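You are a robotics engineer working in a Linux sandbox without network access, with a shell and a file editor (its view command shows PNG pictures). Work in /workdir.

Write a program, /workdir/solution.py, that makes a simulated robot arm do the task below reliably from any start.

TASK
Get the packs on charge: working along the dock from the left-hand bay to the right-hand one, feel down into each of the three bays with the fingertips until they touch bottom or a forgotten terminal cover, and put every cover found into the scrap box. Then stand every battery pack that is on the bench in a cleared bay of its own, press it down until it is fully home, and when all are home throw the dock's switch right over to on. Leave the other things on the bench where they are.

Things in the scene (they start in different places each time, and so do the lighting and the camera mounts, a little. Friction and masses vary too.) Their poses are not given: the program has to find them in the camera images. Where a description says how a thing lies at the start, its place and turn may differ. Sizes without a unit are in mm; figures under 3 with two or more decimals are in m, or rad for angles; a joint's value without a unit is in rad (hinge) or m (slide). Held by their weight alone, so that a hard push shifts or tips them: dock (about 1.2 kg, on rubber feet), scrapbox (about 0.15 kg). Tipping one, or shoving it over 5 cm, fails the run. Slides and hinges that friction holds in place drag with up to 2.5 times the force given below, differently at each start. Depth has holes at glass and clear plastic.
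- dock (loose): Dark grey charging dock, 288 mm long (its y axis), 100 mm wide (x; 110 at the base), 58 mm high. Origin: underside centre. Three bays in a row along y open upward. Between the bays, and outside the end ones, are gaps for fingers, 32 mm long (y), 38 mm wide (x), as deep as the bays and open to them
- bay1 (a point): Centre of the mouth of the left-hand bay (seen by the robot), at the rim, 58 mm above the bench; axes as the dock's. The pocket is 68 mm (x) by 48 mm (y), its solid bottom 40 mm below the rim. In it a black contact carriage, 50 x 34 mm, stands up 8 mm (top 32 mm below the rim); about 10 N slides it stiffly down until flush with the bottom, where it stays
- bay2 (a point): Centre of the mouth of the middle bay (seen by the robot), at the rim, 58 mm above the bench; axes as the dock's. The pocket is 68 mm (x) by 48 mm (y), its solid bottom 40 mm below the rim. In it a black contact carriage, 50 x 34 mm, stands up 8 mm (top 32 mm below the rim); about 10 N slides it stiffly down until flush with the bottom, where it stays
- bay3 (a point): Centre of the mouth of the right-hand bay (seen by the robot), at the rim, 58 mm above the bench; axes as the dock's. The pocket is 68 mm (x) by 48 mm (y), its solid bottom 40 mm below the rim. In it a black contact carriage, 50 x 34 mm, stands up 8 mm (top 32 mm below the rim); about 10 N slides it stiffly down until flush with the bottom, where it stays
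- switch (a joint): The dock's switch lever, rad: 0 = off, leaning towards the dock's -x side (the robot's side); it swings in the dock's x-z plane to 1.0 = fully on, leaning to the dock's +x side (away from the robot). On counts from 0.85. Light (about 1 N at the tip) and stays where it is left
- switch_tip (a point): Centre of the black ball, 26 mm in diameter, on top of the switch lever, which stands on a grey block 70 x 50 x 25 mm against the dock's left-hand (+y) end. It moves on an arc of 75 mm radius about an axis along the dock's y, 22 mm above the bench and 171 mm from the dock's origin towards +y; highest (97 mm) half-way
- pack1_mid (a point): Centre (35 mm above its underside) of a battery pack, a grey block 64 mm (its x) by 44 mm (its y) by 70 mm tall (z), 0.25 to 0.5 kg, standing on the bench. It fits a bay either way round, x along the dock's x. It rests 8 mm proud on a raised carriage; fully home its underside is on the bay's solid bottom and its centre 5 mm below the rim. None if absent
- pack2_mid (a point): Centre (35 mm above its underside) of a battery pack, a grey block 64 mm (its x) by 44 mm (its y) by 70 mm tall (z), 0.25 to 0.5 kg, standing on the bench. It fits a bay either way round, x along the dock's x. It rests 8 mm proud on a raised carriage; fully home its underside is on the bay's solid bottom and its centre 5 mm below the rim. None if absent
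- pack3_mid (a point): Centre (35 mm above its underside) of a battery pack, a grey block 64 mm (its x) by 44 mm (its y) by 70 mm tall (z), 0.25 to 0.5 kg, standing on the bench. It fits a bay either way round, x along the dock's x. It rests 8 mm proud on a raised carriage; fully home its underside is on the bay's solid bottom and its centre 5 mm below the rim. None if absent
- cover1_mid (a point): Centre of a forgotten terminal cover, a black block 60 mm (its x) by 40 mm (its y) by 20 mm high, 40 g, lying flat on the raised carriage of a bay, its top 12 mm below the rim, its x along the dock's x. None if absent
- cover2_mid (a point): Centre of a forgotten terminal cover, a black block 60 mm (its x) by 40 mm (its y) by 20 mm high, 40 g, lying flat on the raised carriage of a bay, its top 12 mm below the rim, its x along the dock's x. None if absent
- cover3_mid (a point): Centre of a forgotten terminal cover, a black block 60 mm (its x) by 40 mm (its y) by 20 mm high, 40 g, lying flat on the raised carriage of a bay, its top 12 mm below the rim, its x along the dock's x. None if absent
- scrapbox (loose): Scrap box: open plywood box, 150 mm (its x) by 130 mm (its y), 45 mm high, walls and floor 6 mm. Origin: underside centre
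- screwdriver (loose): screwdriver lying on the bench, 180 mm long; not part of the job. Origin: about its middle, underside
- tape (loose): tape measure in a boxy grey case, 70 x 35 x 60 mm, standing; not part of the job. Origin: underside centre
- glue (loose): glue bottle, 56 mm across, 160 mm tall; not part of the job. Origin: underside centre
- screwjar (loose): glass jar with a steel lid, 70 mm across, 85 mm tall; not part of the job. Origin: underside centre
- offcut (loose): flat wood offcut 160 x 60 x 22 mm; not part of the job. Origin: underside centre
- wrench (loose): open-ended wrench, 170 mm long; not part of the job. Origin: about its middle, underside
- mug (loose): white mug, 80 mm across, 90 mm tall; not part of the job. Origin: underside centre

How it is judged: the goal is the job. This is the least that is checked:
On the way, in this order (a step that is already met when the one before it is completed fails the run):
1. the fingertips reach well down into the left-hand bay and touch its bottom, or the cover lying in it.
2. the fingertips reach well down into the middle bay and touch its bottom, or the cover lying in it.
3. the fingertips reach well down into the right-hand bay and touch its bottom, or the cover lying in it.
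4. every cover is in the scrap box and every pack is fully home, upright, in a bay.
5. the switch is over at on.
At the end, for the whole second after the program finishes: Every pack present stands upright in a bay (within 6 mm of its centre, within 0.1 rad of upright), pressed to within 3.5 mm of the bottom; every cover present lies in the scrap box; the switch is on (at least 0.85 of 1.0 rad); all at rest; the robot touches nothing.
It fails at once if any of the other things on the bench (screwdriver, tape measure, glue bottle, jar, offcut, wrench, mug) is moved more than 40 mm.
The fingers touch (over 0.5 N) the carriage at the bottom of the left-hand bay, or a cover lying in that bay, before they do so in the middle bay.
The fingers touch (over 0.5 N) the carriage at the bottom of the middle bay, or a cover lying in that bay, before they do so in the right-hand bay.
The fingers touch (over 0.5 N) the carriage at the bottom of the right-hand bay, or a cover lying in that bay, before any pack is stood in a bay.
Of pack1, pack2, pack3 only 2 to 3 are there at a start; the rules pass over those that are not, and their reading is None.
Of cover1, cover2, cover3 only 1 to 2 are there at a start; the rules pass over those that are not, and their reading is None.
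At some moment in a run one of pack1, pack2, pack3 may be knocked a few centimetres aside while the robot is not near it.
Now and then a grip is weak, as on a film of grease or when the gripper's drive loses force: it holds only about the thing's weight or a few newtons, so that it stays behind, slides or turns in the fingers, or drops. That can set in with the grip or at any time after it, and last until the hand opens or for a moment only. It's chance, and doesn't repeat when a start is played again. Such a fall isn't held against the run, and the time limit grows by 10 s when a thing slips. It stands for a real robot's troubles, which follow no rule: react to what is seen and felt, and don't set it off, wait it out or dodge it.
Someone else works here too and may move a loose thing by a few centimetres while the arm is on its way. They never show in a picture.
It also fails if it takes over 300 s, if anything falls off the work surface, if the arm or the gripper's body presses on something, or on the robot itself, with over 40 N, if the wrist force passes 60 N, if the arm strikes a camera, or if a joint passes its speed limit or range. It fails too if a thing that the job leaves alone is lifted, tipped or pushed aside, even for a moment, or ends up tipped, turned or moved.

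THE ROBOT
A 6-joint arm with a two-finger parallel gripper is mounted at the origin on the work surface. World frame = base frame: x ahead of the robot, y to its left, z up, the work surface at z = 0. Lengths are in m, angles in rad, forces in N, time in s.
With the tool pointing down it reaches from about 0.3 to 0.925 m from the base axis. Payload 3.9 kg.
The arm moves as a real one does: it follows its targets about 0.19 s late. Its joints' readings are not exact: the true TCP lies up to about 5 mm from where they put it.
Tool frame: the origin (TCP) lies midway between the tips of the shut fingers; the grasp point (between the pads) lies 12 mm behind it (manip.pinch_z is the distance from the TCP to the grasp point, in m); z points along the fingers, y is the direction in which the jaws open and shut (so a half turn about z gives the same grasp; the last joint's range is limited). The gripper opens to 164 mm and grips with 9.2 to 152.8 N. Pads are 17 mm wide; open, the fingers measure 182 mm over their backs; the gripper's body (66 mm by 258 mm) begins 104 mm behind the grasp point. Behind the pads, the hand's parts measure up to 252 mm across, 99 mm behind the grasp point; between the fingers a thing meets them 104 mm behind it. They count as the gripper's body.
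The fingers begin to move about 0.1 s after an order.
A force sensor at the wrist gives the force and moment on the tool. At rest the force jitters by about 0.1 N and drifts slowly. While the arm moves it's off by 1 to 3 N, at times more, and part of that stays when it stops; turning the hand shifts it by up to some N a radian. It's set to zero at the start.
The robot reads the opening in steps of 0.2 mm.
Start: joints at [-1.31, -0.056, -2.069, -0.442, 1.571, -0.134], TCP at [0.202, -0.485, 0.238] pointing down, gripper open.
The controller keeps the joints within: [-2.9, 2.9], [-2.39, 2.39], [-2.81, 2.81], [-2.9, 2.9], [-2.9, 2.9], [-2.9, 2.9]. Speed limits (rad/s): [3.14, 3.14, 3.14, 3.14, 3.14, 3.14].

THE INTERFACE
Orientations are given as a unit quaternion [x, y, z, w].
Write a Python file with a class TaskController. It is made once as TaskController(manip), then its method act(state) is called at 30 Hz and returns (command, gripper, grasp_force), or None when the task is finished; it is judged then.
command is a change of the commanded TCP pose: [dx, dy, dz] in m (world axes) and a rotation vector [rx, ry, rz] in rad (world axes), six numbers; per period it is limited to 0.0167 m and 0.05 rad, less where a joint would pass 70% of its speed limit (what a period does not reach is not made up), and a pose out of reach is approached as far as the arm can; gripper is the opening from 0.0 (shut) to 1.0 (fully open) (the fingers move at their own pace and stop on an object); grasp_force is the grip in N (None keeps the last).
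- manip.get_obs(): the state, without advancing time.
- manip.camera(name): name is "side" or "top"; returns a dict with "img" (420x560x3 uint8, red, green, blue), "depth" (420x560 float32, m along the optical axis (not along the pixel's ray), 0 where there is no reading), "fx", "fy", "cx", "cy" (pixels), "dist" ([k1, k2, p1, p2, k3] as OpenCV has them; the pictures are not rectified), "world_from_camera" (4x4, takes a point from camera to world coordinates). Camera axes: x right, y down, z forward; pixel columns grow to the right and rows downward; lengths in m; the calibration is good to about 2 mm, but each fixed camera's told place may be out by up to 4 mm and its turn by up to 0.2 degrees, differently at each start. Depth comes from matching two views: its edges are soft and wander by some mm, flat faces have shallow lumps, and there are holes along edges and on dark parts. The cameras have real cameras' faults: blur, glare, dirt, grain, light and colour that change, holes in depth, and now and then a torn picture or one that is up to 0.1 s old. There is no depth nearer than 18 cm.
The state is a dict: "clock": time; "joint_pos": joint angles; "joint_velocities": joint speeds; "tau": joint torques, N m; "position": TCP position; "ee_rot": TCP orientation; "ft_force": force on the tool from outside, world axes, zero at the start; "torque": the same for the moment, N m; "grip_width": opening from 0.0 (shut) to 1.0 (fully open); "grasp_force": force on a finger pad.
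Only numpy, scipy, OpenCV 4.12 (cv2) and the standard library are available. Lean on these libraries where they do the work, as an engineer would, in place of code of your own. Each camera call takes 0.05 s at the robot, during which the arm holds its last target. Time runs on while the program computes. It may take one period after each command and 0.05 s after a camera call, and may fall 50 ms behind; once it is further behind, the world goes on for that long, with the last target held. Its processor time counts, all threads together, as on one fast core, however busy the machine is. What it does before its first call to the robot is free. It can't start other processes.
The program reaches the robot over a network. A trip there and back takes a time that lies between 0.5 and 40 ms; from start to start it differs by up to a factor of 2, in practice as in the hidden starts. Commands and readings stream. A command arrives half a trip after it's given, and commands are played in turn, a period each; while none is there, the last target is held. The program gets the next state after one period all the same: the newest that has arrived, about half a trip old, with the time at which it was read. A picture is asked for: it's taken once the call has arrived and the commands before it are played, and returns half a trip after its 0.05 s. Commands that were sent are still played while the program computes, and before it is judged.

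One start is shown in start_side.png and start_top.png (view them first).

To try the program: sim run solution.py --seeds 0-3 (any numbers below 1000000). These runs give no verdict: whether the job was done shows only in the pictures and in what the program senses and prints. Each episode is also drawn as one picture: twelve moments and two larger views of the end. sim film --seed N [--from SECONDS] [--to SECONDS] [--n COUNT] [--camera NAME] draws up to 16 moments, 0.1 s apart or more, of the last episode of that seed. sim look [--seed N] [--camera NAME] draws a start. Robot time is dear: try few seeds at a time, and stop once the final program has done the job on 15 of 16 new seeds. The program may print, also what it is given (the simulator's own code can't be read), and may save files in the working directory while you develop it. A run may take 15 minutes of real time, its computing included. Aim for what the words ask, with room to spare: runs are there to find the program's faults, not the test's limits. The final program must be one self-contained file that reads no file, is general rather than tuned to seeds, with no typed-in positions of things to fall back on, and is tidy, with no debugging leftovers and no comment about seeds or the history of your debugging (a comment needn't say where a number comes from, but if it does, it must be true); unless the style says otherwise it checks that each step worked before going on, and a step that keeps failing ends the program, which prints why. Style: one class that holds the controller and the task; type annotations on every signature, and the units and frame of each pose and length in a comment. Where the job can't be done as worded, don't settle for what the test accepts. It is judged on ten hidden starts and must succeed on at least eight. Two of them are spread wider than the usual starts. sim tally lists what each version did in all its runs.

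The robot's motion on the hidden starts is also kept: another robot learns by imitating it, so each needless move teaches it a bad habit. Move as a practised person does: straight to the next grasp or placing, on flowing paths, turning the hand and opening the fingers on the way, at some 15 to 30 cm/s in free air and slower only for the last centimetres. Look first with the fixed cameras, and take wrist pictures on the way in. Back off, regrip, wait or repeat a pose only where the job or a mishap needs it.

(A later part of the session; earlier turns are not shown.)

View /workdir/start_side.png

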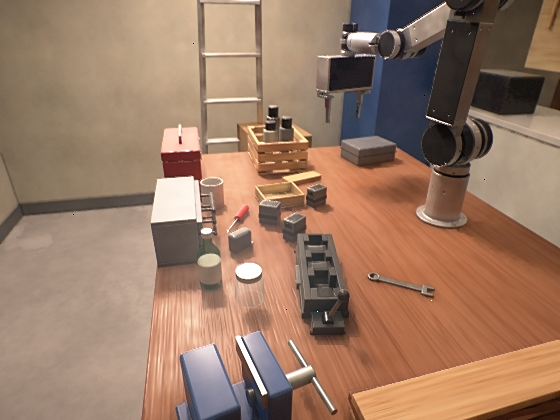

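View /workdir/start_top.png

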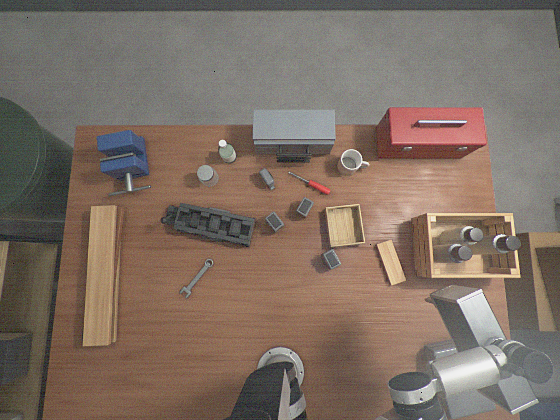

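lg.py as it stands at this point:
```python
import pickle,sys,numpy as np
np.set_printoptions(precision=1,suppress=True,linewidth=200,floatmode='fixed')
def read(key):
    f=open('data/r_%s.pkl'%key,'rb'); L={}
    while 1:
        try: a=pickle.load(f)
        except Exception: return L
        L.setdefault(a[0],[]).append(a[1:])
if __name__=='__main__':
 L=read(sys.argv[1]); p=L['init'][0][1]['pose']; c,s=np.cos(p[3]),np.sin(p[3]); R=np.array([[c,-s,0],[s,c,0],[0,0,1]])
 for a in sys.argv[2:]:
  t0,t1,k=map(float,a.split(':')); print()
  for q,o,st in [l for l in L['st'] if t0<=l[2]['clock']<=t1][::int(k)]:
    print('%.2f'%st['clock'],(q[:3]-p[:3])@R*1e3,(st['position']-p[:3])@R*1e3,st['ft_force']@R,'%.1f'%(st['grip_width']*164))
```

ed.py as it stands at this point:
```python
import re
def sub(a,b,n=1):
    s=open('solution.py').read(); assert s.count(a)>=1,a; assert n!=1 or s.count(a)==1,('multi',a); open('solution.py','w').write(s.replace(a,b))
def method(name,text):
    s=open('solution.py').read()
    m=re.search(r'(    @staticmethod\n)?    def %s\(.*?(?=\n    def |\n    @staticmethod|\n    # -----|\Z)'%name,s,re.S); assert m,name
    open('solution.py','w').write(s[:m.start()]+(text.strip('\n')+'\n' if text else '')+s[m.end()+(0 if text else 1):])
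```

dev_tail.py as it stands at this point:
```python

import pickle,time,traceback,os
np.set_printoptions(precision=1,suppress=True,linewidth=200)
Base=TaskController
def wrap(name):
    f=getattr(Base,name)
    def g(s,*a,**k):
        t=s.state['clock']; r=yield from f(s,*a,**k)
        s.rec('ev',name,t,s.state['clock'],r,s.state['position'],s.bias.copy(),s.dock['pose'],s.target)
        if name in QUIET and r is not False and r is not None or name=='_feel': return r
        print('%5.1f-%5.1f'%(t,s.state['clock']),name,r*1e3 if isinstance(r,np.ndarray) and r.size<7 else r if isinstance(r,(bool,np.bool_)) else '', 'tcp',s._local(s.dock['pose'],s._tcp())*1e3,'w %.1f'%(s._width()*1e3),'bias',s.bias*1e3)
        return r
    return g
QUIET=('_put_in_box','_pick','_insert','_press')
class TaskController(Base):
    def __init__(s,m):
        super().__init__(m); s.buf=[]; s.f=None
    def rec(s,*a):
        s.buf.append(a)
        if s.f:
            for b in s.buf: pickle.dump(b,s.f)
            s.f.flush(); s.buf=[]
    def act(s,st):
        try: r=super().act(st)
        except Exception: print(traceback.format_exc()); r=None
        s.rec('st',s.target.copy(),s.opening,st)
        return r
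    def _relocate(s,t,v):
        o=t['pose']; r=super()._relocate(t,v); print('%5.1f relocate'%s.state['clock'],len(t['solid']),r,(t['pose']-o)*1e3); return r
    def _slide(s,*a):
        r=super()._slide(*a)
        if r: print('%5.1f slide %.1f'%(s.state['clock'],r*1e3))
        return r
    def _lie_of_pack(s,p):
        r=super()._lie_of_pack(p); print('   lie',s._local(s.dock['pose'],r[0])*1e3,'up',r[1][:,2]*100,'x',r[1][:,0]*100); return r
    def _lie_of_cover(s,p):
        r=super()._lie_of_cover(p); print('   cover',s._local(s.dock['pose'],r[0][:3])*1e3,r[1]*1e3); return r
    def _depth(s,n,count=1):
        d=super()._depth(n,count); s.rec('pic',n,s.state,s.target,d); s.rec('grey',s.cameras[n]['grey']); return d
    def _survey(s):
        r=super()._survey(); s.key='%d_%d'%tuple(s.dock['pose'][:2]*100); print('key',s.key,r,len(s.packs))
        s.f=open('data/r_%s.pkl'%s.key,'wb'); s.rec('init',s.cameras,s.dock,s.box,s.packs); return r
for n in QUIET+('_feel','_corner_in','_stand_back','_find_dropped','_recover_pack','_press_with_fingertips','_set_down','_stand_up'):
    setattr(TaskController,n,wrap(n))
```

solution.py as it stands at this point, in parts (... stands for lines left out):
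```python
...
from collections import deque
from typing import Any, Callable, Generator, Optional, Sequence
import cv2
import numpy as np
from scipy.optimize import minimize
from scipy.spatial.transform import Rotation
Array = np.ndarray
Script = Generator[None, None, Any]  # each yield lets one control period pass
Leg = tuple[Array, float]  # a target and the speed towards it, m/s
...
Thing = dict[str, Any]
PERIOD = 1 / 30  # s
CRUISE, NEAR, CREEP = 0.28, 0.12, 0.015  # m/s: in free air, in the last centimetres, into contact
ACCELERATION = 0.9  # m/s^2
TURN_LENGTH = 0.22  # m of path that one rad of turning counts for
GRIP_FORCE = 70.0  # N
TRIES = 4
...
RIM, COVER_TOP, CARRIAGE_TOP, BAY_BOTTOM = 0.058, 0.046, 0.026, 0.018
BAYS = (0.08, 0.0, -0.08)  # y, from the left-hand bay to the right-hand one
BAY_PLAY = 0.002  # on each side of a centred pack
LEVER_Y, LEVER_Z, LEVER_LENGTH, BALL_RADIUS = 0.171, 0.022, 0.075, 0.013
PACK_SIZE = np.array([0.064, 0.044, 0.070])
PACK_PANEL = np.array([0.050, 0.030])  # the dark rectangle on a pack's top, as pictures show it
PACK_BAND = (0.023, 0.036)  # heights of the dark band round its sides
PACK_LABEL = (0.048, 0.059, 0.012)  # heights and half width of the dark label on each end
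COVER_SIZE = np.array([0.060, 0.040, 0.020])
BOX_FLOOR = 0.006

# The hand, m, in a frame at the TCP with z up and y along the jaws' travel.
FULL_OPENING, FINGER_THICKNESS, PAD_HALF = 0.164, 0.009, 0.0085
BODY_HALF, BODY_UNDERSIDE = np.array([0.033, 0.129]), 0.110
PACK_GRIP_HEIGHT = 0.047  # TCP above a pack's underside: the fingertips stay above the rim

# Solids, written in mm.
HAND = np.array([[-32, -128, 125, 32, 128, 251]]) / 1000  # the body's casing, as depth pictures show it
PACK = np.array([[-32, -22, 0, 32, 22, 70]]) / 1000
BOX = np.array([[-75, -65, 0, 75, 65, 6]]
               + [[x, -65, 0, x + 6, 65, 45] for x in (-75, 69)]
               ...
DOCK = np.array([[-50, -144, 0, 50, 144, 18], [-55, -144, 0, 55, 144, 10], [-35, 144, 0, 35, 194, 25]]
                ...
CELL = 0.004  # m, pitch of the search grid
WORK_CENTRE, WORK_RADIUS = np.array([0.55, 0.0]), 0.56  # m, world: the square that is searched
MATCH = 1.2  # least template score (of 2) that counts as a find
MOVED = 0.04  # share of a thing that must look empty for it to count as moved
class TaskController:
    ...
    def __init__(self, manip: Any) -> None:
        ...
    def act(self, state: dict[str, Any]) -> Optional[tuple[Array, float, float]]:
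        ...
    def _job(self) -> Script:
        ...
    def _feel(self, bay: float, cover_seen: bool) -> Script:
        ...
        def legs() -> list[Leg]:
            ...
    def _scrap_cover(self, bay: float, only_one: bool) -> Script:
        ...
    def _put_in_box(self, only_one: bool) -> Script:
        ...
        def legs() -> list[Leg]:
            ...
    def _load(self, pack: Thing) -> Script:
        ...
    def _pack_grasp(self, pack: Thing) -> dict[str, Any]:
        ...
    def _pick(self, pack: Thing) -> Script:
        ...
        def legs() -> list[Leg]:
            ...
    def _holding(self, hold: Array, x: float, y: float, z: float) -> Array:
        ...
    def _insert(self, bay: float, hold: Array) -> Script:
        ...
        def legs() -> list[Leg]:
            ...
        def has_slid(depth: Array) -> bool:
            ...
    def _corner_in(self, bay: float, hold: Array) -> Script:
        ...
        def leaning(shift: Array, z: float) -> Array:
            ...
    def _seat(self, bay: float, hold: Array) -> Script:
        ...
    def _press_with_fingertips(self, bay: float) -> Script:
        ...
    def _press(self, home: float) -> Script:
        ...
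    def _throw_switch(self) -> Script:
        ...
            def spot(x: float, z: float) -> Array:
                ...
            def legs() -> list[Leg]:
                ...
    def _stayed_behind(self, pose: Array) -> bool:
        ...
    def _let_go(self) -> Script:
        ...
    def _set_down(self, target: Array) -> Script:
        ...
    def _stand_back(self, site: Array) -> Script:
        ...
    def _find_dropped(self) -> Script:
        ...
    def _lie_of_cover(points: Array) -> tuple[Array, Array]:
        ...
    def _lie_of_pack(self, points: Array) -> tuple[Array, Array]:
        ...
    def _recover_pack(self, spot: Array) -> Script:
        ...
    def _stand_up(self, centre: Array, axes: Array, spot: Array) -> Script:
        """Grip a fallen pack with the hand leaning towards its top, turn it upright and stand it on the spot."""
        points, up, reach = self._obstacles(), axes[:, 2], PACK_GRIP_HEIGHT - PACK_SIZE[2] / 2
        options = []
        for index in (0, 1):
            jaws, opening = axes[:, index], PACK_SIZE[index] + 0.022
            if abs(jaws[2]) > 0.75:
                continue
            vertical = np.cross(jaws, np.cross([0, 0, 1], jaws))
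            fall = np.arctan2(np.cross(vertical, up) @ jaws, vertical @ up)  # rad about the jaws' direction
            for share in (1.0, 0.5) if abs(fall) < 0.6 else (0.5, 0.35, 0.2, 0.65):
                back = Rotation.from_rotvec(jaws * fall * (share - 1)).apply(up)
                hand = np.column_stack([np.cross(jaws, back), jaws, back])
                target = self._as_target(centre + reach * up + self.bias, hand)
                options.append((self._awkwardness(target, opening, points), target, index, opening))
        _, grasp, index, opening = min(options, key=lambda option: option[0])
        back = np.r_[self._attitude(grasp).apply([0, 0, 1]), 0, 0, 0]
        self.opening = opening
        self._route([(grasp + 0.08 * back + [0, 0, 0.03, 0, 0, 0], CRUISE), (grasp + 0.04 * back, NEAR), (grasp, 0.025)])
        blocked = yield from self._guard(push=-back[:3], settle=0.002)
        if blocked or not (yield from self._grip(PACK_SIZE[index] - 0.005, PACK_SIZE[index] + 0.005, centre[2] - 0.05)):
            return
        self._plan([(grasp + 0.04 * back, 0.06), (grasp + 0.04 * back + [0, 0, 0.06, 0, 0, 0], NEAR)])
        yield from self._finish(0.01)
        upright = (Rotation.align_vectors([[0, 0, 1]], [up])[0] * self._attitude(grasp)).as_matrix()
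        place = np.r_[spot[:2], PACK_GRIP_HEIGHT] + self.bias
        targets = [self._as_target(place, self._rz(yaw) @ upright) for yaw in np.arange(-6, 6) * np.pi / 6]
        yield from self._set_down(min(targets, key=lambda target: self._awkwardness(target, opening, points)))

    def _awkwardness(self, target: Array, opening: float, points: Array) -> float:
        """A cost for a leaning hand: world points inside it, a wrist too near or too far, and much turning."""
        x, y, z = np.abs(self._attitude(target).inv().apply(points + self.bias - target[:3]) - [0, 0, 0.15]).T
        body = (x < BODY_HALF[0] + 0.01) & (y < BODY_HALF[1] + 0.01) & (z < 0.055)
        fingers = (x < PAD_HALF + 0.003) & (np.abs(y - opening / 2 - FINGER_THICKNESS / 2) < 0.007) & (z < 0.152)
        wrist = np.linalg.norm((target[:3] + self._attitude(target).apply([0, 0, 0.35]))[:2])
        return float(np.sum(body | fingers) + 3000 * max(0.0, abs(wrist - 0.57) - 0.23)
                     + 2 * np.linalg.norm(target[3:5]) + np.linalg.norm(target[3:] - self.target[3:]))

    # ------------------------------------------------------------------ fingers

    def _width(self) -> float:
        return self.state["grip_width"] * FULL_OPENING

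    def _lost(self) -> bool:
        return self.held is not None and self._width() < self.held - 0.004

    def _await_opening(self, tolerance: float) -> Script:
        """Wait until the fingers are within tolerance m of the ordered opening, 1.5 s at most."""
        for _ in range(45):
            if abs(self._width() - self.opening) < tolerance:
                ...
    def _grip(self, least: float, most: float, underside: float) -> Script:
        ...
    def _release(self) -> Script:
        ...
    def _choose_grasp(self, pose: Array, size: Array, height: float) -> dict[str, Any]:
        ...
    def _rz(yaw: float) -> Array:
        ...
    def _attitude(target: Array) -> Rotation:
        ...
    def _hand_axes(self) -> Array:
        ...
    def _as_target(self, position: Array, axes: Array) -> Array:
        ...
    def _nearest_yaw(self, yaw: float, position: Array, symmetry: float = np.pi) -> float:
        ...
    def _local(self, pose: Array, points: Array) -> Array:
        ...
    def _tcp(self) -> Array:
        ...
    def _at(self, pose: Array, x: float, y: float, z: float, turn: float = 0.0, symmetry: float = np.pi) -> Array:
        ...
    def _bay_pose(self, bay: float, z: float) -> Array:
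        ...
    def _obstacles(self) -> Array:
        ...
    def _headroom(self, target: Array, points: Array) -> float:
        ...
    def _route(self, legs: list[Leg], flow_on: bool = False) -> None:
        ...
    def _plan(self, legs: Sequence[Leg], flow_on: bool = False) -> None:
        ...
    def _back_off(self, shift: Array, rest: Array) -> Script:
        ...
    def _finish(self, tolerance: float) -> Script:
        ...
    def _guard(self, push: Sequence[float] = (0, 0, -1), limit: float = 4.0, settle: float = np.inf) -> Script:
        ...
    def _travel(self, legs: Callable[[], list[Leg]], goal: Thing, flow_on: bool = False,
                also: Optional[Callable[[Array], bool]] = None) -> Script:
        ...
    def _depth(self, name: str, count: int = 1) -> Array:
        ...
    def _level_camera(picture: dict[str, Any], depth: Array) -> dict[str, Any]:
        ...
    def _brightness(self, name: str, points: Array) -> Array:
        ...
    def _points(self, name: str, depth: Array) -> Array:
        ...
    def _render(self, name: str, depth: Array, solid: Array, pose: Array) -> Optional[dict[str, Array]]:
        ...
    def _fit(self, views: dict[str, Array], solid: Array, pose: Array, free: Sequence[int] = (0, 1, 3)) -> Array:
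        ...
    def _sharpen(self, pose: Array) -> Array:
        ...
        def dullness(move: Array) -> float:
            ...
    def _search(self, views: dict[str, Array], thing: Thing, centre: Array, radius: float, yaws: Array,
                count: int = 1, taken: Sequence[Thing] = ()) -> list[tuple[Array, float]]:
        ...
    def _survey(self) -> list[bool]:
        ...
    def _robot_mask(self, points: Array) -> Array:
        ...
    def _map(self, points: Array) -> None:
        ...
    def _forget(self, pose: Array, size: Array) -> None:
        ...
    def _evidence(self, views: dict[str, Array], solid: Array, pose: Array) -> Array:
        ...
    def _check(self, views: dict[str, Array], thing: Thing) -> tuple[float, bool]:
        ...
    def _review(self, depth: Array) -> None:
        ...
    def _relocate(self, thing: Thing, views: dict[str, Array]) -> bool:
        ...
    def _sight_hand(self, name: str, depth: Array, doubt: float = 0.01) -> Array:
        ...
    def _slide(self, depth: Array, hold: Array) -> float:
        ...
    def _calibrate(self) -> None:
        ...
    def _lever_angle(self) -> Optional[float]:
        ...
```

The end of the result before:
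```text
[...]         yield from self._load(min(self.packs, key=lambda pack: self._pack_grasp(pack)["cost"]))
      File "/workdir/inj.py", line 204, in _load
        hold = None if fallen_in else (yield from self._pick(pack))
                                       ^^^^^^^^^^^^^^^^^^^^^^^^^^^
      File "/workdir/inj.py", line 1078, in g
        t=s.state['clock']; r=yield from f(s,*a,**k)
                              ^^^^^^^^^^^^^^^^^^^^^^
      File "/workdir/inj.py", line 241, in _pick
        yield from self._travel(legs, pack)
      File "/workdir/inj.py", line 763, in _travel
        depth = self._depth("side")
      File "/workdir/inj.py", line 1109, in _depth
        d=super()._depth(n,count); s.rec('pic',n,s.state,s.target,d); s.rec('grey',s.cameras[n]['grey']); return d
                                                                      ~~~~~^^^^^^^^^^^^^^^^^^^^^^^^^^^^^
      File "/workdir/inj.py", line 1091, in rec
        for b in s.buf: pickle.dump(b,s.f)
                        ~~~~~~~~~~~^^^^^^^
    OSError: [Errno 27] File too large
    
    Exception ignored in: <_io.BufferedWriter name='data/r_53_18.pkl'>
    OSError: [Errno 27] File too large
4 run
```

```bash
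cd /workdir; cat > t11.py <<'E'
from lg import *
from solution import *
ims=[]
for key in ['47_17','45_26','41_26','52_14','47_24','46_20','53_18']:
    L=read(key); c=TaskController(None); c.cameras,c.dock,c.box,packs=L['init'][0]
    e=[e for e in L['ev'] if e[0]=='_find_dropped' and e[3][:,2].max()>.075][0]; pts=e[3]
    k=max(i for i,p in enumerate(L['pic']) if p[0]=='top' and p[1]['clock']<=e[2]); c.cameras['top']['grey']=L['grey'][k][0]; d=L['pic'][k][3]
    ce,ax=c._lie_of_pack(pts); cam=c.cameras['top']
    pr=lambda P:cv2.projectPoints((np.array(P,float)-cam['origin'])@cam['turn'],np.zeros(3),np.zeros(3),cam['matrix'],cam['dist'])[0][:,0]
    u,v=pr([ce])[0].astype(int); sl=np.s_[v-18:v+18,u-18:u+18]
    g=cv2.resize(np.clip(cam['grey'][sl]*1.8,0,255).astype('u1'),None,fx=7,fy=7,interpolation=2); g=cv2.cvtColor(g,8)
    z=cv2.resize(cv2.applyColorMap(np.nan_to_num(np.clip((c._points('top',d)[sl][...,2]-.03)/.1*255,0,255)).astype('u1'),cv2.COLORMAP_TURBO),None,fx=7,fy=7,interpolation=0)
    h=g.copy(); C=np.array([[x,y,z] for x in(-1,1) for y in(-1,1) for z in(-1,1)]); uv=((pr(ce+(C*PACK_SIZE/2)@ax.T)-[u-18,v-18]+.5)*7).astype(int)
    for i in range(8):
        for j in range(i):
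            if abs(C[i]-C[j]).sum()==2: cv2.line(h,tuple(map(int,uv[i])),tuple(map(int,uv[j])),(0,0,255) if C[i,2]+C[j,2]==2 else (0,255,0),1)
    ims.append(np.vstack([g,z,h])); print(key,len(pts),ax[:,2]*100)
cv2.imwrite('pics/a.png',np.hstack(ims))
E
python t11.py; wc solution.py; python lg.py 46_20 33.5:37:4 
```

View /workdir/pics/a.png

```text
47_17 409 [ 70.8 -34.4  61.7]
45_26 459 [-2.4 99.9  3.9]
41_26 453 [-60.0 -32.2  73.2]
52_14 454 [72.5 37.4 57.8]
47_24 456 [-53.1  55.8  63.8]
46_20 419 [-4.2 91.8 39.3]
53_18 422 [12.0 82.5 55.3]
 1070  7716 63330 solution.py

33.51 [ 3.5 98.0 96.6] [  3.9  99.2 102.5] [-0.4  0.0  0.1] 86.0
33.64 [ 3.3 97.2 93.3] [ 3.7 98.4 99.2] [-0.5  0.3  0.2] 86.0
33.77 [ 3.2 96.5 90.1] [ 3.5 97.6 95.9] [-0.3  0.5  0.2] 86.0
33.91 [ 3.0 95.7 86.8] [ 3.3 96.8 92.6] [0.2 0.1 0.2] 86.0
34.04 [ 2.8 94.9 83.6] [ 3.2 96.1 89.4] [-0.0 -0.6  0.1] 86.0
34.17 [ 2.7 94.6 82.0] [ 3.0 95.3 86.1] [-0.5  0.1  0.4] 86.0
34.31 [ 2.7 94.6 82.0] [ 2.8 94.7 83.5] [-0.0  0.3  0.4] 86.0
34.44 [ 2.7 94.6 82.0] [ 2.8 94.5 82.6] [-0.1  0.1 -0.0] 82.8
34.58 [ 2.7 94.6 82.0] [ 2.8 94.4 82.5] [ 2.6  0.5 -1.1] 65.2
34.71 [ 2.8 95.0 84.0] [ 2.8 94.4 82.4] [-1.1  0.6  1.0] 64.3
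34.84 [ 3.3 96.9 91.8] [ 2.6 94.3 82.5] [ 1.8  1.2 -1.5] 64.3
34.98 [ 3.7 98.7 99.6] [ 2.3 94.4 86.2] [ 0.5 -0.7 -4.3] 64.3
35.11 [  4.1 100.5 107.4] [ 3.0 96.3 93.7] [-0.9  0.4 -3.4] 64.3
35.24 [  4.5 102.3 116.0] [  3.8  98.7 101.9] [ 0.1  0.4 -2.8] 64.3
35.38 [  4.8 103.6 128.2] [  4.2 100.7 110.1] [ 0.7 -0.0 -3.3] 64.3
35.51 [  4.9 103.7 143.9] [  4.6 102.4 120.3] [-0.7  0.3 -4.3] 64.3
35.64 [  4.9 103.7 159.9] [  4.9 103.3 133.8] [-0.5  1.5 -2.4] 64.3
35.77 [  4.9 103.7 175.6] [  5.0 103.6 149.1] [-0.1  1.0 -3.7] 64.3
35.91 [  4.9 103.7 180.9] [  5.1 103.7 164.9] [-0.5 -0.1 -3.5] 64.3
36.04 [  5.9  98.8 180.5] [  5.3 103.8 176.4] [-0.0  0.5 -2.3] 64.3
36.17 [  9.6  81.8 179.3] [  4.9 102.3 179.7] [-0.3  0.6 -3.2] 64.3
36.31 [ 16.1  51.4 177.1] [  7.2  92.6 180.1] [-0.1  0.4 -3.7] 64.3
36.44 [ 23.2  18.5 174.7] [ 13.1  71.0 180.0] [-0.4 -0.1 -1.6] 64.3
36.58 [ 30.2 -14.3 172.3] [ 19.5  41.4 177.9] [ 0.5 -0.5 -3.0] 64.3
36.71 [ 37.3 -47.2 169.9] [ 26.3   9.2 175.3] [-0.6  0.6 -4.0] 64.3
36.84 [ 44.4 -80.1 167.5] [ 33.1 -23.6 172.7] [-0.3  1.1 -2.0] 64.3
36.98 [  51.5 -113.0  165.0] [ 40.3 -56.4 170.3] [-1.5  0.5 -2.2] 64.3
```

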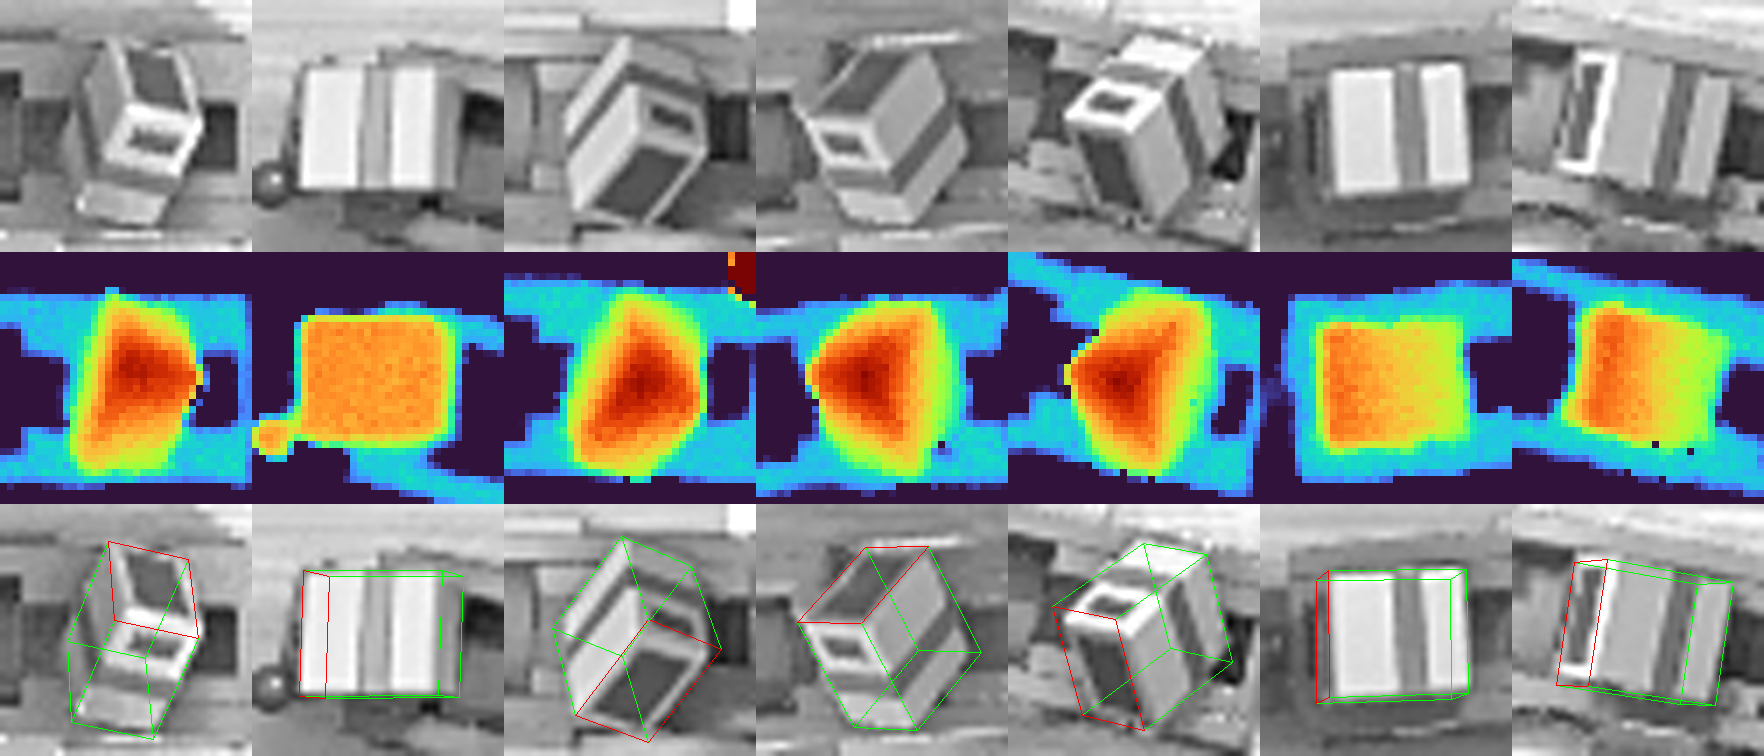

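```bash
cd /workdir; cat > e6.py <<'E'
from ed import *
sub('''        targets = [self._as_target(place, self._rz(yaw) @ upright) for yaw in np.arange(-6, 6) * np.pi / 6]
''','''        hands = [self._rz(yaw) @ upright for yaw in np.arange(-12, 12) * np.pi / 12]
        targets = [target for hand in hands for target in [self._as_target(place, hand)]
                   if self._attitude(target).as_matrix()[:, 0] @ hand[:, 0] > 0]  # a half turn would lay the pack down
''')
method('_awkwardness','''
    def _awkwardness(self, target: Array, opening: float, points: Array) -> float:
        """A cost for a leaning hand: world points inside it, a forearm too low, near or far, and much turning."""
        attitude = self._attitude(target)
        x, y, z = attitude.inv().apply(points + self.bias - target[:3]).T
        body = (np.abs(x) < BODY_HALF[0] + 0.01) & (np.abs(y) < BODY_HALF[1] + 0.01) & (z > BODY_UNDERSIDE - 0.01)
        fingers = (np.abs(x) < PAD_HALF + 0.003) & (np.abs(np.abs(y) - (opening + FINGER_THICKNESS) / 2) < 0.007) & (z > 0)
        back = attitude.apply([0, 0, 1])
        wrist = target[:3] + WRIST[0] * back
        radius = np.linalg.norm(wrist[:2])
        pitch = np.arctan2(back[:2] @ wrist[:2] / radius, back[2])  # away from the base
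        forearm = np.array([radius - WRIST[1] * np.cos(pitch), wrist[2] + WRIST[1] * np.sin(pitch)])  # its end: r, z
        beyond = np.abs(forearm - np.clip(forearm, [0.15, 0.2], [0.65, 1.0])).sum()
        return float(np.sum(body | fingers) + 5000 * beyond + 2 * np.linalg.norm(target[3:5])
                     + np.linalg.norm(target[3:] - self.target[3:]))
''')
sub("PACK_GRIP_HEIGHT = 0.047","WRIST = (0.36, 0.2)  # roughly: back from the TCP to the wrist's cross link, and along that to the forearm\nPACK_GRIP_HEIGHT = 0.047")
sub('''        _, grasp, index, opening = min(options, key=lambda option: option[0])
''','''        cost, grasp, index, opening = min(options, key=lambda option: option[0])
        if cost > 150:
            raise RuntimeError("a fallen pack lies where the hand cannot get at it")
''')
sub("(0.5, 0.35, 0.2, 0.65)","(0.5, 0.35, 0.2, 0.1, 0.65)")
E
python e6.py; sed -i "s/s.rec('pic',n,s.state,s.target,d); s.rec('grey',s.cameras\[n\]\['grey'\])/s.rec('pic',n,s.state,s.target,d.astype('f2')) if s.state['clock']<60 else 0/" dev_tail.py; rm data/r_*
(cat solution.py dev_tail.py; echo 'SALT=1;PR=(.05,.3);CR=(-1,-.5)'; cat inject.py) > inj.py; sim run inj.py --seeds 26-29 | grep -v 'drawn\|stand_back\|find_dr';(cat solution.py dev_tail.py; echo 'SALT=0;PR=(.02,.25);CR=(-1,-.5)'; cat inject.py) > inj.py; sim run inj.py --seeds 23-24 | grep -v 'drawn\|stand_back\|find_dr'; grep -n "    def " solution.py | awk '{print $1,$3}' | cut -d'(' -f1 | tr '\n' ' '
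```

```text
seed 26: ran (64.18 s, 0.48 s of it while the program computed)
  peaks (forces smoothed over 0.04 s; joint_speed as a share of its limit): {'wrist_N': 25.04, 'joint_speed': 0.63}
  printed:
    key 52_14 [False, False, True] 3
     16.8 INJECT pack
     14.9- 17.1 _insert False tcp [-15.3   3.  158.6] w 38.1 bias [5.5 1.  2.9]
       lie [-0.   4.3 78.8] up [77.  36.8 52.2] x [-63.8  46.4  61.4]
     25.3- 29.8 _set_down  tcp [-106.1 -371.1   46.2] w 50.2 bias [5.5 1.  2.9]
     19.4- 29.8 _stand_up  tcp [-106.1 -371.1   46.2] w 50.2 bias [5.5 1.  2.9]
       lie [-106.  -365.4   34.6] up [ -0.7  -1.9 100. ] x [-45.9  88.8   1.4]
     17.1- 34.4 _recover_pack [ 455.4 -231.1    0.  2076.6] tcp [ -25.4 -105.5  162.6] w 58.2 bias [5.5 1.  2.9]
    Done: covers scrapped, packs home, switch on.
seed 27: ran (62.55 s, 0.48 s of it while the program computed)
  peaks (forces smoothed over 0.04 s; joint_speed as a share of its limit): {'wrist_N': 23.69, 'joint_speed': 0.42}; upsets: ['pack1 was moved 32 mm at 2.7 s']
  printed:
    key 47_24 [True, True, False] 2
      5.0 relocate 1 True [-27.2  16.7   0.  197.7]
     25.7- 26.2 _insert False tcp [  67.4 -189.9   75.8] w 32.5 bias [-0.5 -0.7  2.8]
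     29.0 INJECT pack
     28.1- 29.3 _insert False tcp [ 28.7 -77.7 148. ] w 38.1 bias [-0.5 -0.7  2.8]
       lie [ -2.9 -86.1  78.3] up [-66.7  24.4  70.4] x [-74.5 -19.8 -63.7]
     37.4- 40.6 _set_down  tcp [  68.  -189.6   48.6] w 52.4 bias [-0.5 -0.7  2.8]
     31.6- 40.6 _stand_up  tcp [  68.  -189.6   48.6] w 52.4 bias [-0.5 -0.7  2.8]
       lie [  66.6 -188.8   35. ] up [ 2.3 -4.2 99.9] x [-99.9  -2.4   2.2]
     29.3- 43.0 _recover_pack [  507.3    48.1     0.  -3101.7] tcp [-80.1  42.2 162.5] w 60.5 bias [-0.5 -0.7  2.8]
    Done: covers scrapped, packs home, switch on.
seed 28: ran (63.2 s, 0.49 s of it while the program computed)
  peaks (forces smoothed over 0.04 s; joint_speed as a share of its limit): {'wrist_N': 25.89, 'joint_speed': 0.38}; upsets: ['pack2 knocked at 33.1 s']
  printed:
    key 46_20 [False, True, False] 3
     19.0 INJECT pack
     17.5- 19.4 _insert False tcp [  4.7  68.9 132.4] w 38.3 bias [ 4.3 -2.5  2.8]
       lie [-2.3 88.6 74.8] up [-1.6 91.3 40.7] x [99.4  6.1 -9.6]
     28.1- 32.0 _set_down  tcp [  69.5 -211.5   49. ] w 71.9 bias [ 4.3 -2.5  2.8]
     21.8- 32.0 _stand_up  tcp [  69.5 -211.5   49. ] w 71.9 bias [ 4.3 -2.5  2.8]
     34.5 relocate 1 True [-31.9 -31.5   0.    2.3]
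       lie [  70.1 -207.4   34.1] up [ 2.3 -7.1 99.7] x [-94.  -34.1  -0.3]
     19.4- 34.5 _recover_pack [  558.1     2.1     0.  -2834.2] tcp [ 18.2  84.6 162.6] w 79.9 bias [ 4.3 -2.5  2.8]
    Done: covers scrapped, packs home, switch on.
seed 29: ran (68.97 s, 0.48 s of it while the program computed)
  peaks (forces smoothed over 0.04 s; joint_speed as a share of its limit): {'wrist_N': 25.36, 'joint_speed': 0.41}; upsets: ['pack2 knocked at 25.2 s']
  printed:
    key 53_18 [False, True, True] 2
     24.3 INJECT pack
     22.3- 24.7 _insert False tcp [  2.3 -12.5 144.8] w 39.4 bias [ 0.7 -0.7  3. ]
     27.1 relocate 1 True [ -4.9 -33.5   0.  -26.7]
       lie [-2.3  6.5 74.1] up [17.4 87.6 44.9] x [-98.1  19.5   0. ]
     33.7- 38.3 _set_down  tcp [  54.6 -435.    46.7] w 70.5 bias [ 0.7 -0.7  3. ]
     27.1- 38.3 _stand_up  tcp [  54.6 -435.    46.7] w 70.5 bias [ 0.7 -0.7  3. ]
       lie [  55.3 -429.4   35.5] up [  0.5  -0.6 100. ] x [-58.3  81.2   0.8]
     24.7- 42.3 _recover_pack [ 502.7 -244.3    0.  2147.6] tcp [  48.6 -132.9  162.7] w 78.6 bias [ 0.7 -0.7  3. ]
     59.0- 61.4 _press_with_fingertips True tcp [  1.  -79.9  88.2] w 0.4 bias [ 0.7 -0.7  3. ]
    Done: covers scrapped, packs home, switch on.
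4 run
seed 23: ran (37.22 s, 0.51 s of it while the program computed)
  peaks (forces smoothed over 0.04 s; joint_speed as a share of its limit): {'wrist_N': 10.09, 'joint_speed': 0.63}; upsets: ['pack1 was moved 27 mm at 2.2 s']
  printed:
    key 45_26 [False, False, True] 3
      5.3 relocate 1 True [21.3 16.6  0.  10.3]
     15.8- 16.3 _insert False tcp [  19.9 -451.7   75.8] w 32.0 bias [-0.1  2.6  3. ]
     20.7 INJECT pack
     18.2- 21.1 _insert False tcp [ -1.4  74.6 133.8] w 38.1 bias [-0.1  2.6  3. ]
       lie [  2.6 127.4  80. ] up [ 4.  99.9  2.7] x [-99.9   4.1  -0.4]
    Giving up: the held pack has met something on its way back to the bench
seed 24: ran (37.59 s, 0.53 s of it while the program computed)
  peaks (forces smoothed over 0.04 s; joint_speed as a share of its limit): {'wrist_N': 56.88, 'joint_speed': 0.29}; upsets: ['pack1 was moved 35 mm at 2.7 s', 'pack1 knocked at 32.8 s']
  printed:
    key 41_26 [False, True, True] 2
      5.3 relocate 1 True [-31.4 -14.1   0.    5.8]
     25.7 INJECT pack
     23.9- 26.0 _insert False tcp [  8.3 -33.3 152.3] w 36.9 bias [ 3.1 -2.7  2.9]
       lie [ -0.5 -75.5  77.6] up [-69.1 -25.7  67.5] x [ 64.8 -63.4  42.2]
    Giving up: the held pack has met something on its way back to the bench
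2 run
68: __init__ 93: act 120: _job 130: _feel 132: legs 151: _scrap_cover 176: _put_in_box 180: legs 197: _load 225: _pack_grasp 231: _pick 235: legs 256: _holding 262: _insert 264: legs 267: has_slid 279: _corner_in 288: leaning 312: _seat 318: _press_with_fingertips 327: _press 353: _throw_switch 359: spot 362: legs 382: _stayed_behind 386: _let_go 393: _set_down 402: _stand_back 412: _find_dropped 434: _lie_of_cover 443: _lie_of_pack 474: _recover_pack 487: _stand_up 520: _awkwardness 537: _width 540: _lost 543: _await_opening 550: _grip 564: _release 571: _choose_grasp 594: _rz 598: _attitude 601: _hand_axes 605: _as_target 612: _nearest_yaw 618: _local 622: _tcp 626: _at 631: _bay_pose 636: _obstacles 645: _headroom 652: _route 670: _plan 717: _back_off 728: _finish 737: _guard 757: _travel 790: _depth 804: _level_camera 823: _brightness 830: _points 834: _render 861: _fit 891: _sharpen 900: dullness 909: _search 944: _survey 980: _robot_mask 991: _map 996: _forget 1001: _evidence 1012: _check 1021: _review 1031: _relocate 1051: _sight_hand 1058: _slide 1068: _calibrate 1076: _lever_angle
```

```bash
cd /workdir; python lg.py 45_26 29:38:5; python lg.py 41_26 32.5:38:4; sim film --seed 24 --from 32 --to 37.5 --n 8
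```

```text

29.00 [ -0.1 145.5 107.0] [  0.2 142.2  92.9] [ 0.2  0.5 -4.5] 64.3
29.17 [ -0.4 147.0 117.7] [  0.3 143.8 103.2] [ 0.1 -2.5 -5.7] 64.3
29.33 [ -0.5 147.9 133.7] [  0.3 145.0 113.7] [ 0.1 -4.0 -5.8] 64.3
29.50 [ -0.5 147.9 153.7] [ -0.5 148.0 128.7] [-0.5  1.0 -5.5] 64.3
29.67 [ -0.5 147.9 173.7] [ -0.6 148.4 147.3] [ 0.1  0.0 -4.9] 64.3
29.83 [ -0.5 147.9 182.8] [ -0.6 148.5 167.0] [-0.4  0.2 -5.4] 64.3
30.00 [ -0.2 138.4 182.9] [ -0.6 148.5 179.9] [ 0.5  0.1 -3.5] 64.3
30.17 [  0.7 113.8 183.3] [ -0.6 142.2 183.1] [-0.2  1.7 -4.2] 64.3
30.33 [  2.0  75.4 183.9] [  0.4 123.1 183.6] [ 0.5  3.1 -5.1] 64.3
30.50 [  3.4  36.6 184.6] [  2.4  89.8 184.1] [-0.4  0.3 -4.7] 64.3
30.67 [  4.7  -2.2 185.2] [  4.5  51.6 184.5] [-0.7 -0.4 -5.9] 64.3
30.83 [  6.1 -41.1 185.8] [  6.1  12.8 184.6] [-2.4 -1.2 -5.3] 64.3
31.00 [  7.4 -79.9 186.4] [  7.9 -26.2 184.8] [-1.0 -2.1 -6.1] 64.3
31.17 [   8.8 -118.7  187.0] [  9.9 -65.2 184.9] [-0.6 -0.8 -5.3] 64.3
31.33 [  10.1 -157.6  187.7] [ 22.3 -96.9 193.4] [-1.2 -1.3 -5.3] 64.3
31.50 [  11.4 -196.4  188.3] [  46.9 -123.8  207.9] [-0.0  0.0 -5.7] 64.3
31.67 [  12.8 -235.2  188.9] [  73.2 -153.6  220.5] [ 0.6 -0.8 -4.3] 64.3
31.83 [  14.1 -274.1  189.5] [  96.2 -187.3  229.0] [ 0.0  1.2 -3.8] 64.3
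32.00 [  15.5 -312.9  190.2] [ 113.8 -224.1  233.7] [-0.8 -0.0 -2.1] 64.3
32.17 [  16.8 -351.7  190.8] [ 124.6 -262.5  235.5] [ 0.6  1.2 -3.5] 64.3
32.33 [  18.2 -390.6  191.0] [ 128.8 -301.2  236.3] [ 0.4 -0.3 -3.9] 64.3
32.50 [  19.5 -428.9  185.2] [ 129.8 -339.2  235.1] [-1.8  1.7 -4.0] 64.3
32.67 [  20.2 -449.0  166.1] [ 131.2 -375.8  230.8] [-1.5 -2.0 -2.1] 64.3
32.83 [  20.2 -449.3  145.3] [ 131.7 -400.7  218.1] [ 0.0 -4.5 -3.7] 64.3
33.00 [  20.2 -449.3  125.3] [ 131.8 -408.2  199.5] [ 0.1 -1.0 -4.0] 64.3
33.17 [  20.2 -449.3  105.3] [ 131.9 -409.7  179.5] [-0.1 -1.7 -5.9] 64.3
33.33 [  20.2 -449.3   85.3] [ 132.0 -410.0  159.5] [-0.0 -1.1 -5.0] 64.3
33.50 [  20.2 -449.3   69.6] [ 132.1 -410.1  139.6] [ 0.2  0.1 -4.0] 64.3
33.67 [  20.2 -449.3   66.9] [ 131.9 -410.0  122.5] [-1.1  0.3 -6.8] 64.3
33.83 [  20.2 -449.3   64.4] [ 131.9 -409.8  116.1] [-0.1 -0.8 -5.2] 64.3
34.00 [  20.2 -449.3   61.9] [ 132.0 -409.9  113.1] [-0.1 -0.6 -4.8] 64.3
34.17 [  20.2 -449.3   59.4] [ 132.0 -409.9  110.6] [-0.3 -0.5 -4.7] 64.3
34.33 [  20.2 -449.3   56.9] [ 132.0 -409.9  108.0] [-0.6 -0.4 -4.5] 64.3
34.50 [  20.2 -449.3   54.4] [ 132.0 -409.9  105.5] [-0.0 -0.6 -4.9] 64.3
34.67 [  20.2 -449.3   51.9] [ 132.0 -409.9  103.0] [-0.4 -0.5 -4.7] 64.3
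34.83 [  20.2 -449.3   49.4] [ 132.0 -409.9  100.6] [-0.3 -0.7 -4.1] 64.3
35.00 [  20.2 -449.3   46.9] [ 132.0 -409.9   98.1] [ 0.3 -0.5 -4.9] 64.3
35.17 [  20.2 -449.3   44.4] [ 132.0 -409.9   95.6] [ 0.0 -0.8 -4.6] 64.3
35.33 [  20.2 -449.3   41.9] [ 132.0 -409.9   93.1] [-0.0 -0.5 -4.7] 64.3
35.50 [  20.2 -449.3   39.4] [ 132.1 -409.9   91.1] [-1.4 -0.3 -2.0] 64.3
35.67 [  61.4 -434.8   58.3] [ 132.5 -409.9   90.4] [-4.7  0.9  7.2] 64.3
35.83 [ 130.0 -410.7   91.6] [ 148.4 -408.8   92.9] [-1.4 -1.9 -6.5] 64.3

32.50 [ -5.7 -81.3  88.6] [ -5.9 -81.3  89.3] [ 0.0 -0.2 -0.1] 86.0
32.63 [ -5.7 -81.3  88.6] [ -5.7 -81.4  89.0] [-0.0 -0.2  0.0] 75.7
32.77 [ -5.7 -81.3  88.6] [ -6.0 -81.1  88.8] [-3.3  0.4  2.1] 64.3
32.90 [ -7.9 -79.8  94.1] [ -6.0 -81.1  88.8] [-3.6  0.3  2.1] 64.3
33.03 [-10.7 -77.8 101.3] [ -7.3 -81.7  90.0] [ 0.4 -0.1 -4.0] 64.3
33.17 [-13.5 -75.9 108.6] [ -9.5 -80.2  95.5] [ 0.6 -0.2 -3.8] 64.3
33.30 [-16.3 -73.9 115.9] [-12.1 -78.3 102.4] [ 0.0  0.3 -3.8] 64.3
33.43 [-18.8 -72.2 125.8] [-14.8 -76.4 109.6] [-0.1  0.9 -3.2] 64.3
33.57 [-19.8 -71.5 140.1] [-17.6 -74.5 117.7] [ 0.5  0.1 -3.7] 64.3
33.70 [-19.8 -71.5 156.1] [-19.5 -73.1 128.8] [-0.9 -0.0 -2.3] 64.3
33.83 [-19.8 -71.5 172.1] [-20.1 -72.5 143.2] [ 0.6  0.1 -3.7] 64.3
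33.97 [-19.8 -71.5 183.9] [-20.2 -72.3 158.7] [-1.0 -0.9 -2.4] 64.3
34.10 [-19.8 -71.5 184.8] [-20.1 -72.3 173.5] [ 0.5 -0.1 -1.6] 64.3
34.23 [-17.1 -78.3 184.5] [-20.2 -72.3 181.2] [-0.2 -0.2 -2.5] 64.3
34.37 [ -9.2 -98.4 183.7] [-19.0 -75.1 183.6] [-0.3  0.7 -2.6] 64.3
34.50 [   2.7 -128.6  182.5] [-14.5 -85.8 183.7] [-1.4  1.3 -3.1] 64.3
34.63 [  14.9 -159.6  181.2] [  -5.4 -107.9  182.9] [-1.9  1.2 -3.7] 64.3
34.77 [  27.1 -190.7  180.0] [   6.2 -136.1  182.4] [ 0.7 -0.0 -2.4] 64.3
34.90 [  39.4 -221.7  178.7] [  18.2 -166.2  181.2] [-1.3  1.0 -2.5] 64.3
35.03 [  51.6 -252.7  177.5] [  30.4 -197.1  180.0] [ 1.4 -0.3 -1.4] 64.3
35.17 [  63.8 -283.8  176.2] [  42.6 -228.0  178.8] [-1.0  2.5 -4.5] 64.3
35.30 [  76.0 -314.8  174.9] [  54.8 -259.0  177.6] [ 1.7 -0.3 -3.1] 64.3
35.43 [  88.3 -345.8  173.1] [  67.0 -290.1  176.4] [-0.2 -1.0 -2.8] 64.3
35.57 [ 100.3 -376.4  166.9] [  79.2 -321.1  175.0] [ 1.4 -0.9 -2.7] 64.3
35.70 [ 108.7 -397.7  152.3] [  91.5 -352.0  171.8] [ 0.3  1.1 -2.7] 64.3
35.83 [ 109.9 -400.7  134.5] [ 102.4 -379.6  163.1] [ 2.4 -2.1 -1.4] 64.3
35.97 [ 109.9 -400.7  118.5] [ 107.4 -394.5  147.5] [ 0.9 -2.1 -2.9] 64.3
36.10 [ 109.9 -400.7  102.5] [ 110.3 -399.1  132.0] [ 0.9 -0.8 -3.5] 64.3
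36.23 [ 110.7 -400.1  122.0] [ 112.8 -402.0  119.0] [-7.7  9.2 49.2] 64.0
picture: /workdir/pics/part_3_24.png
```

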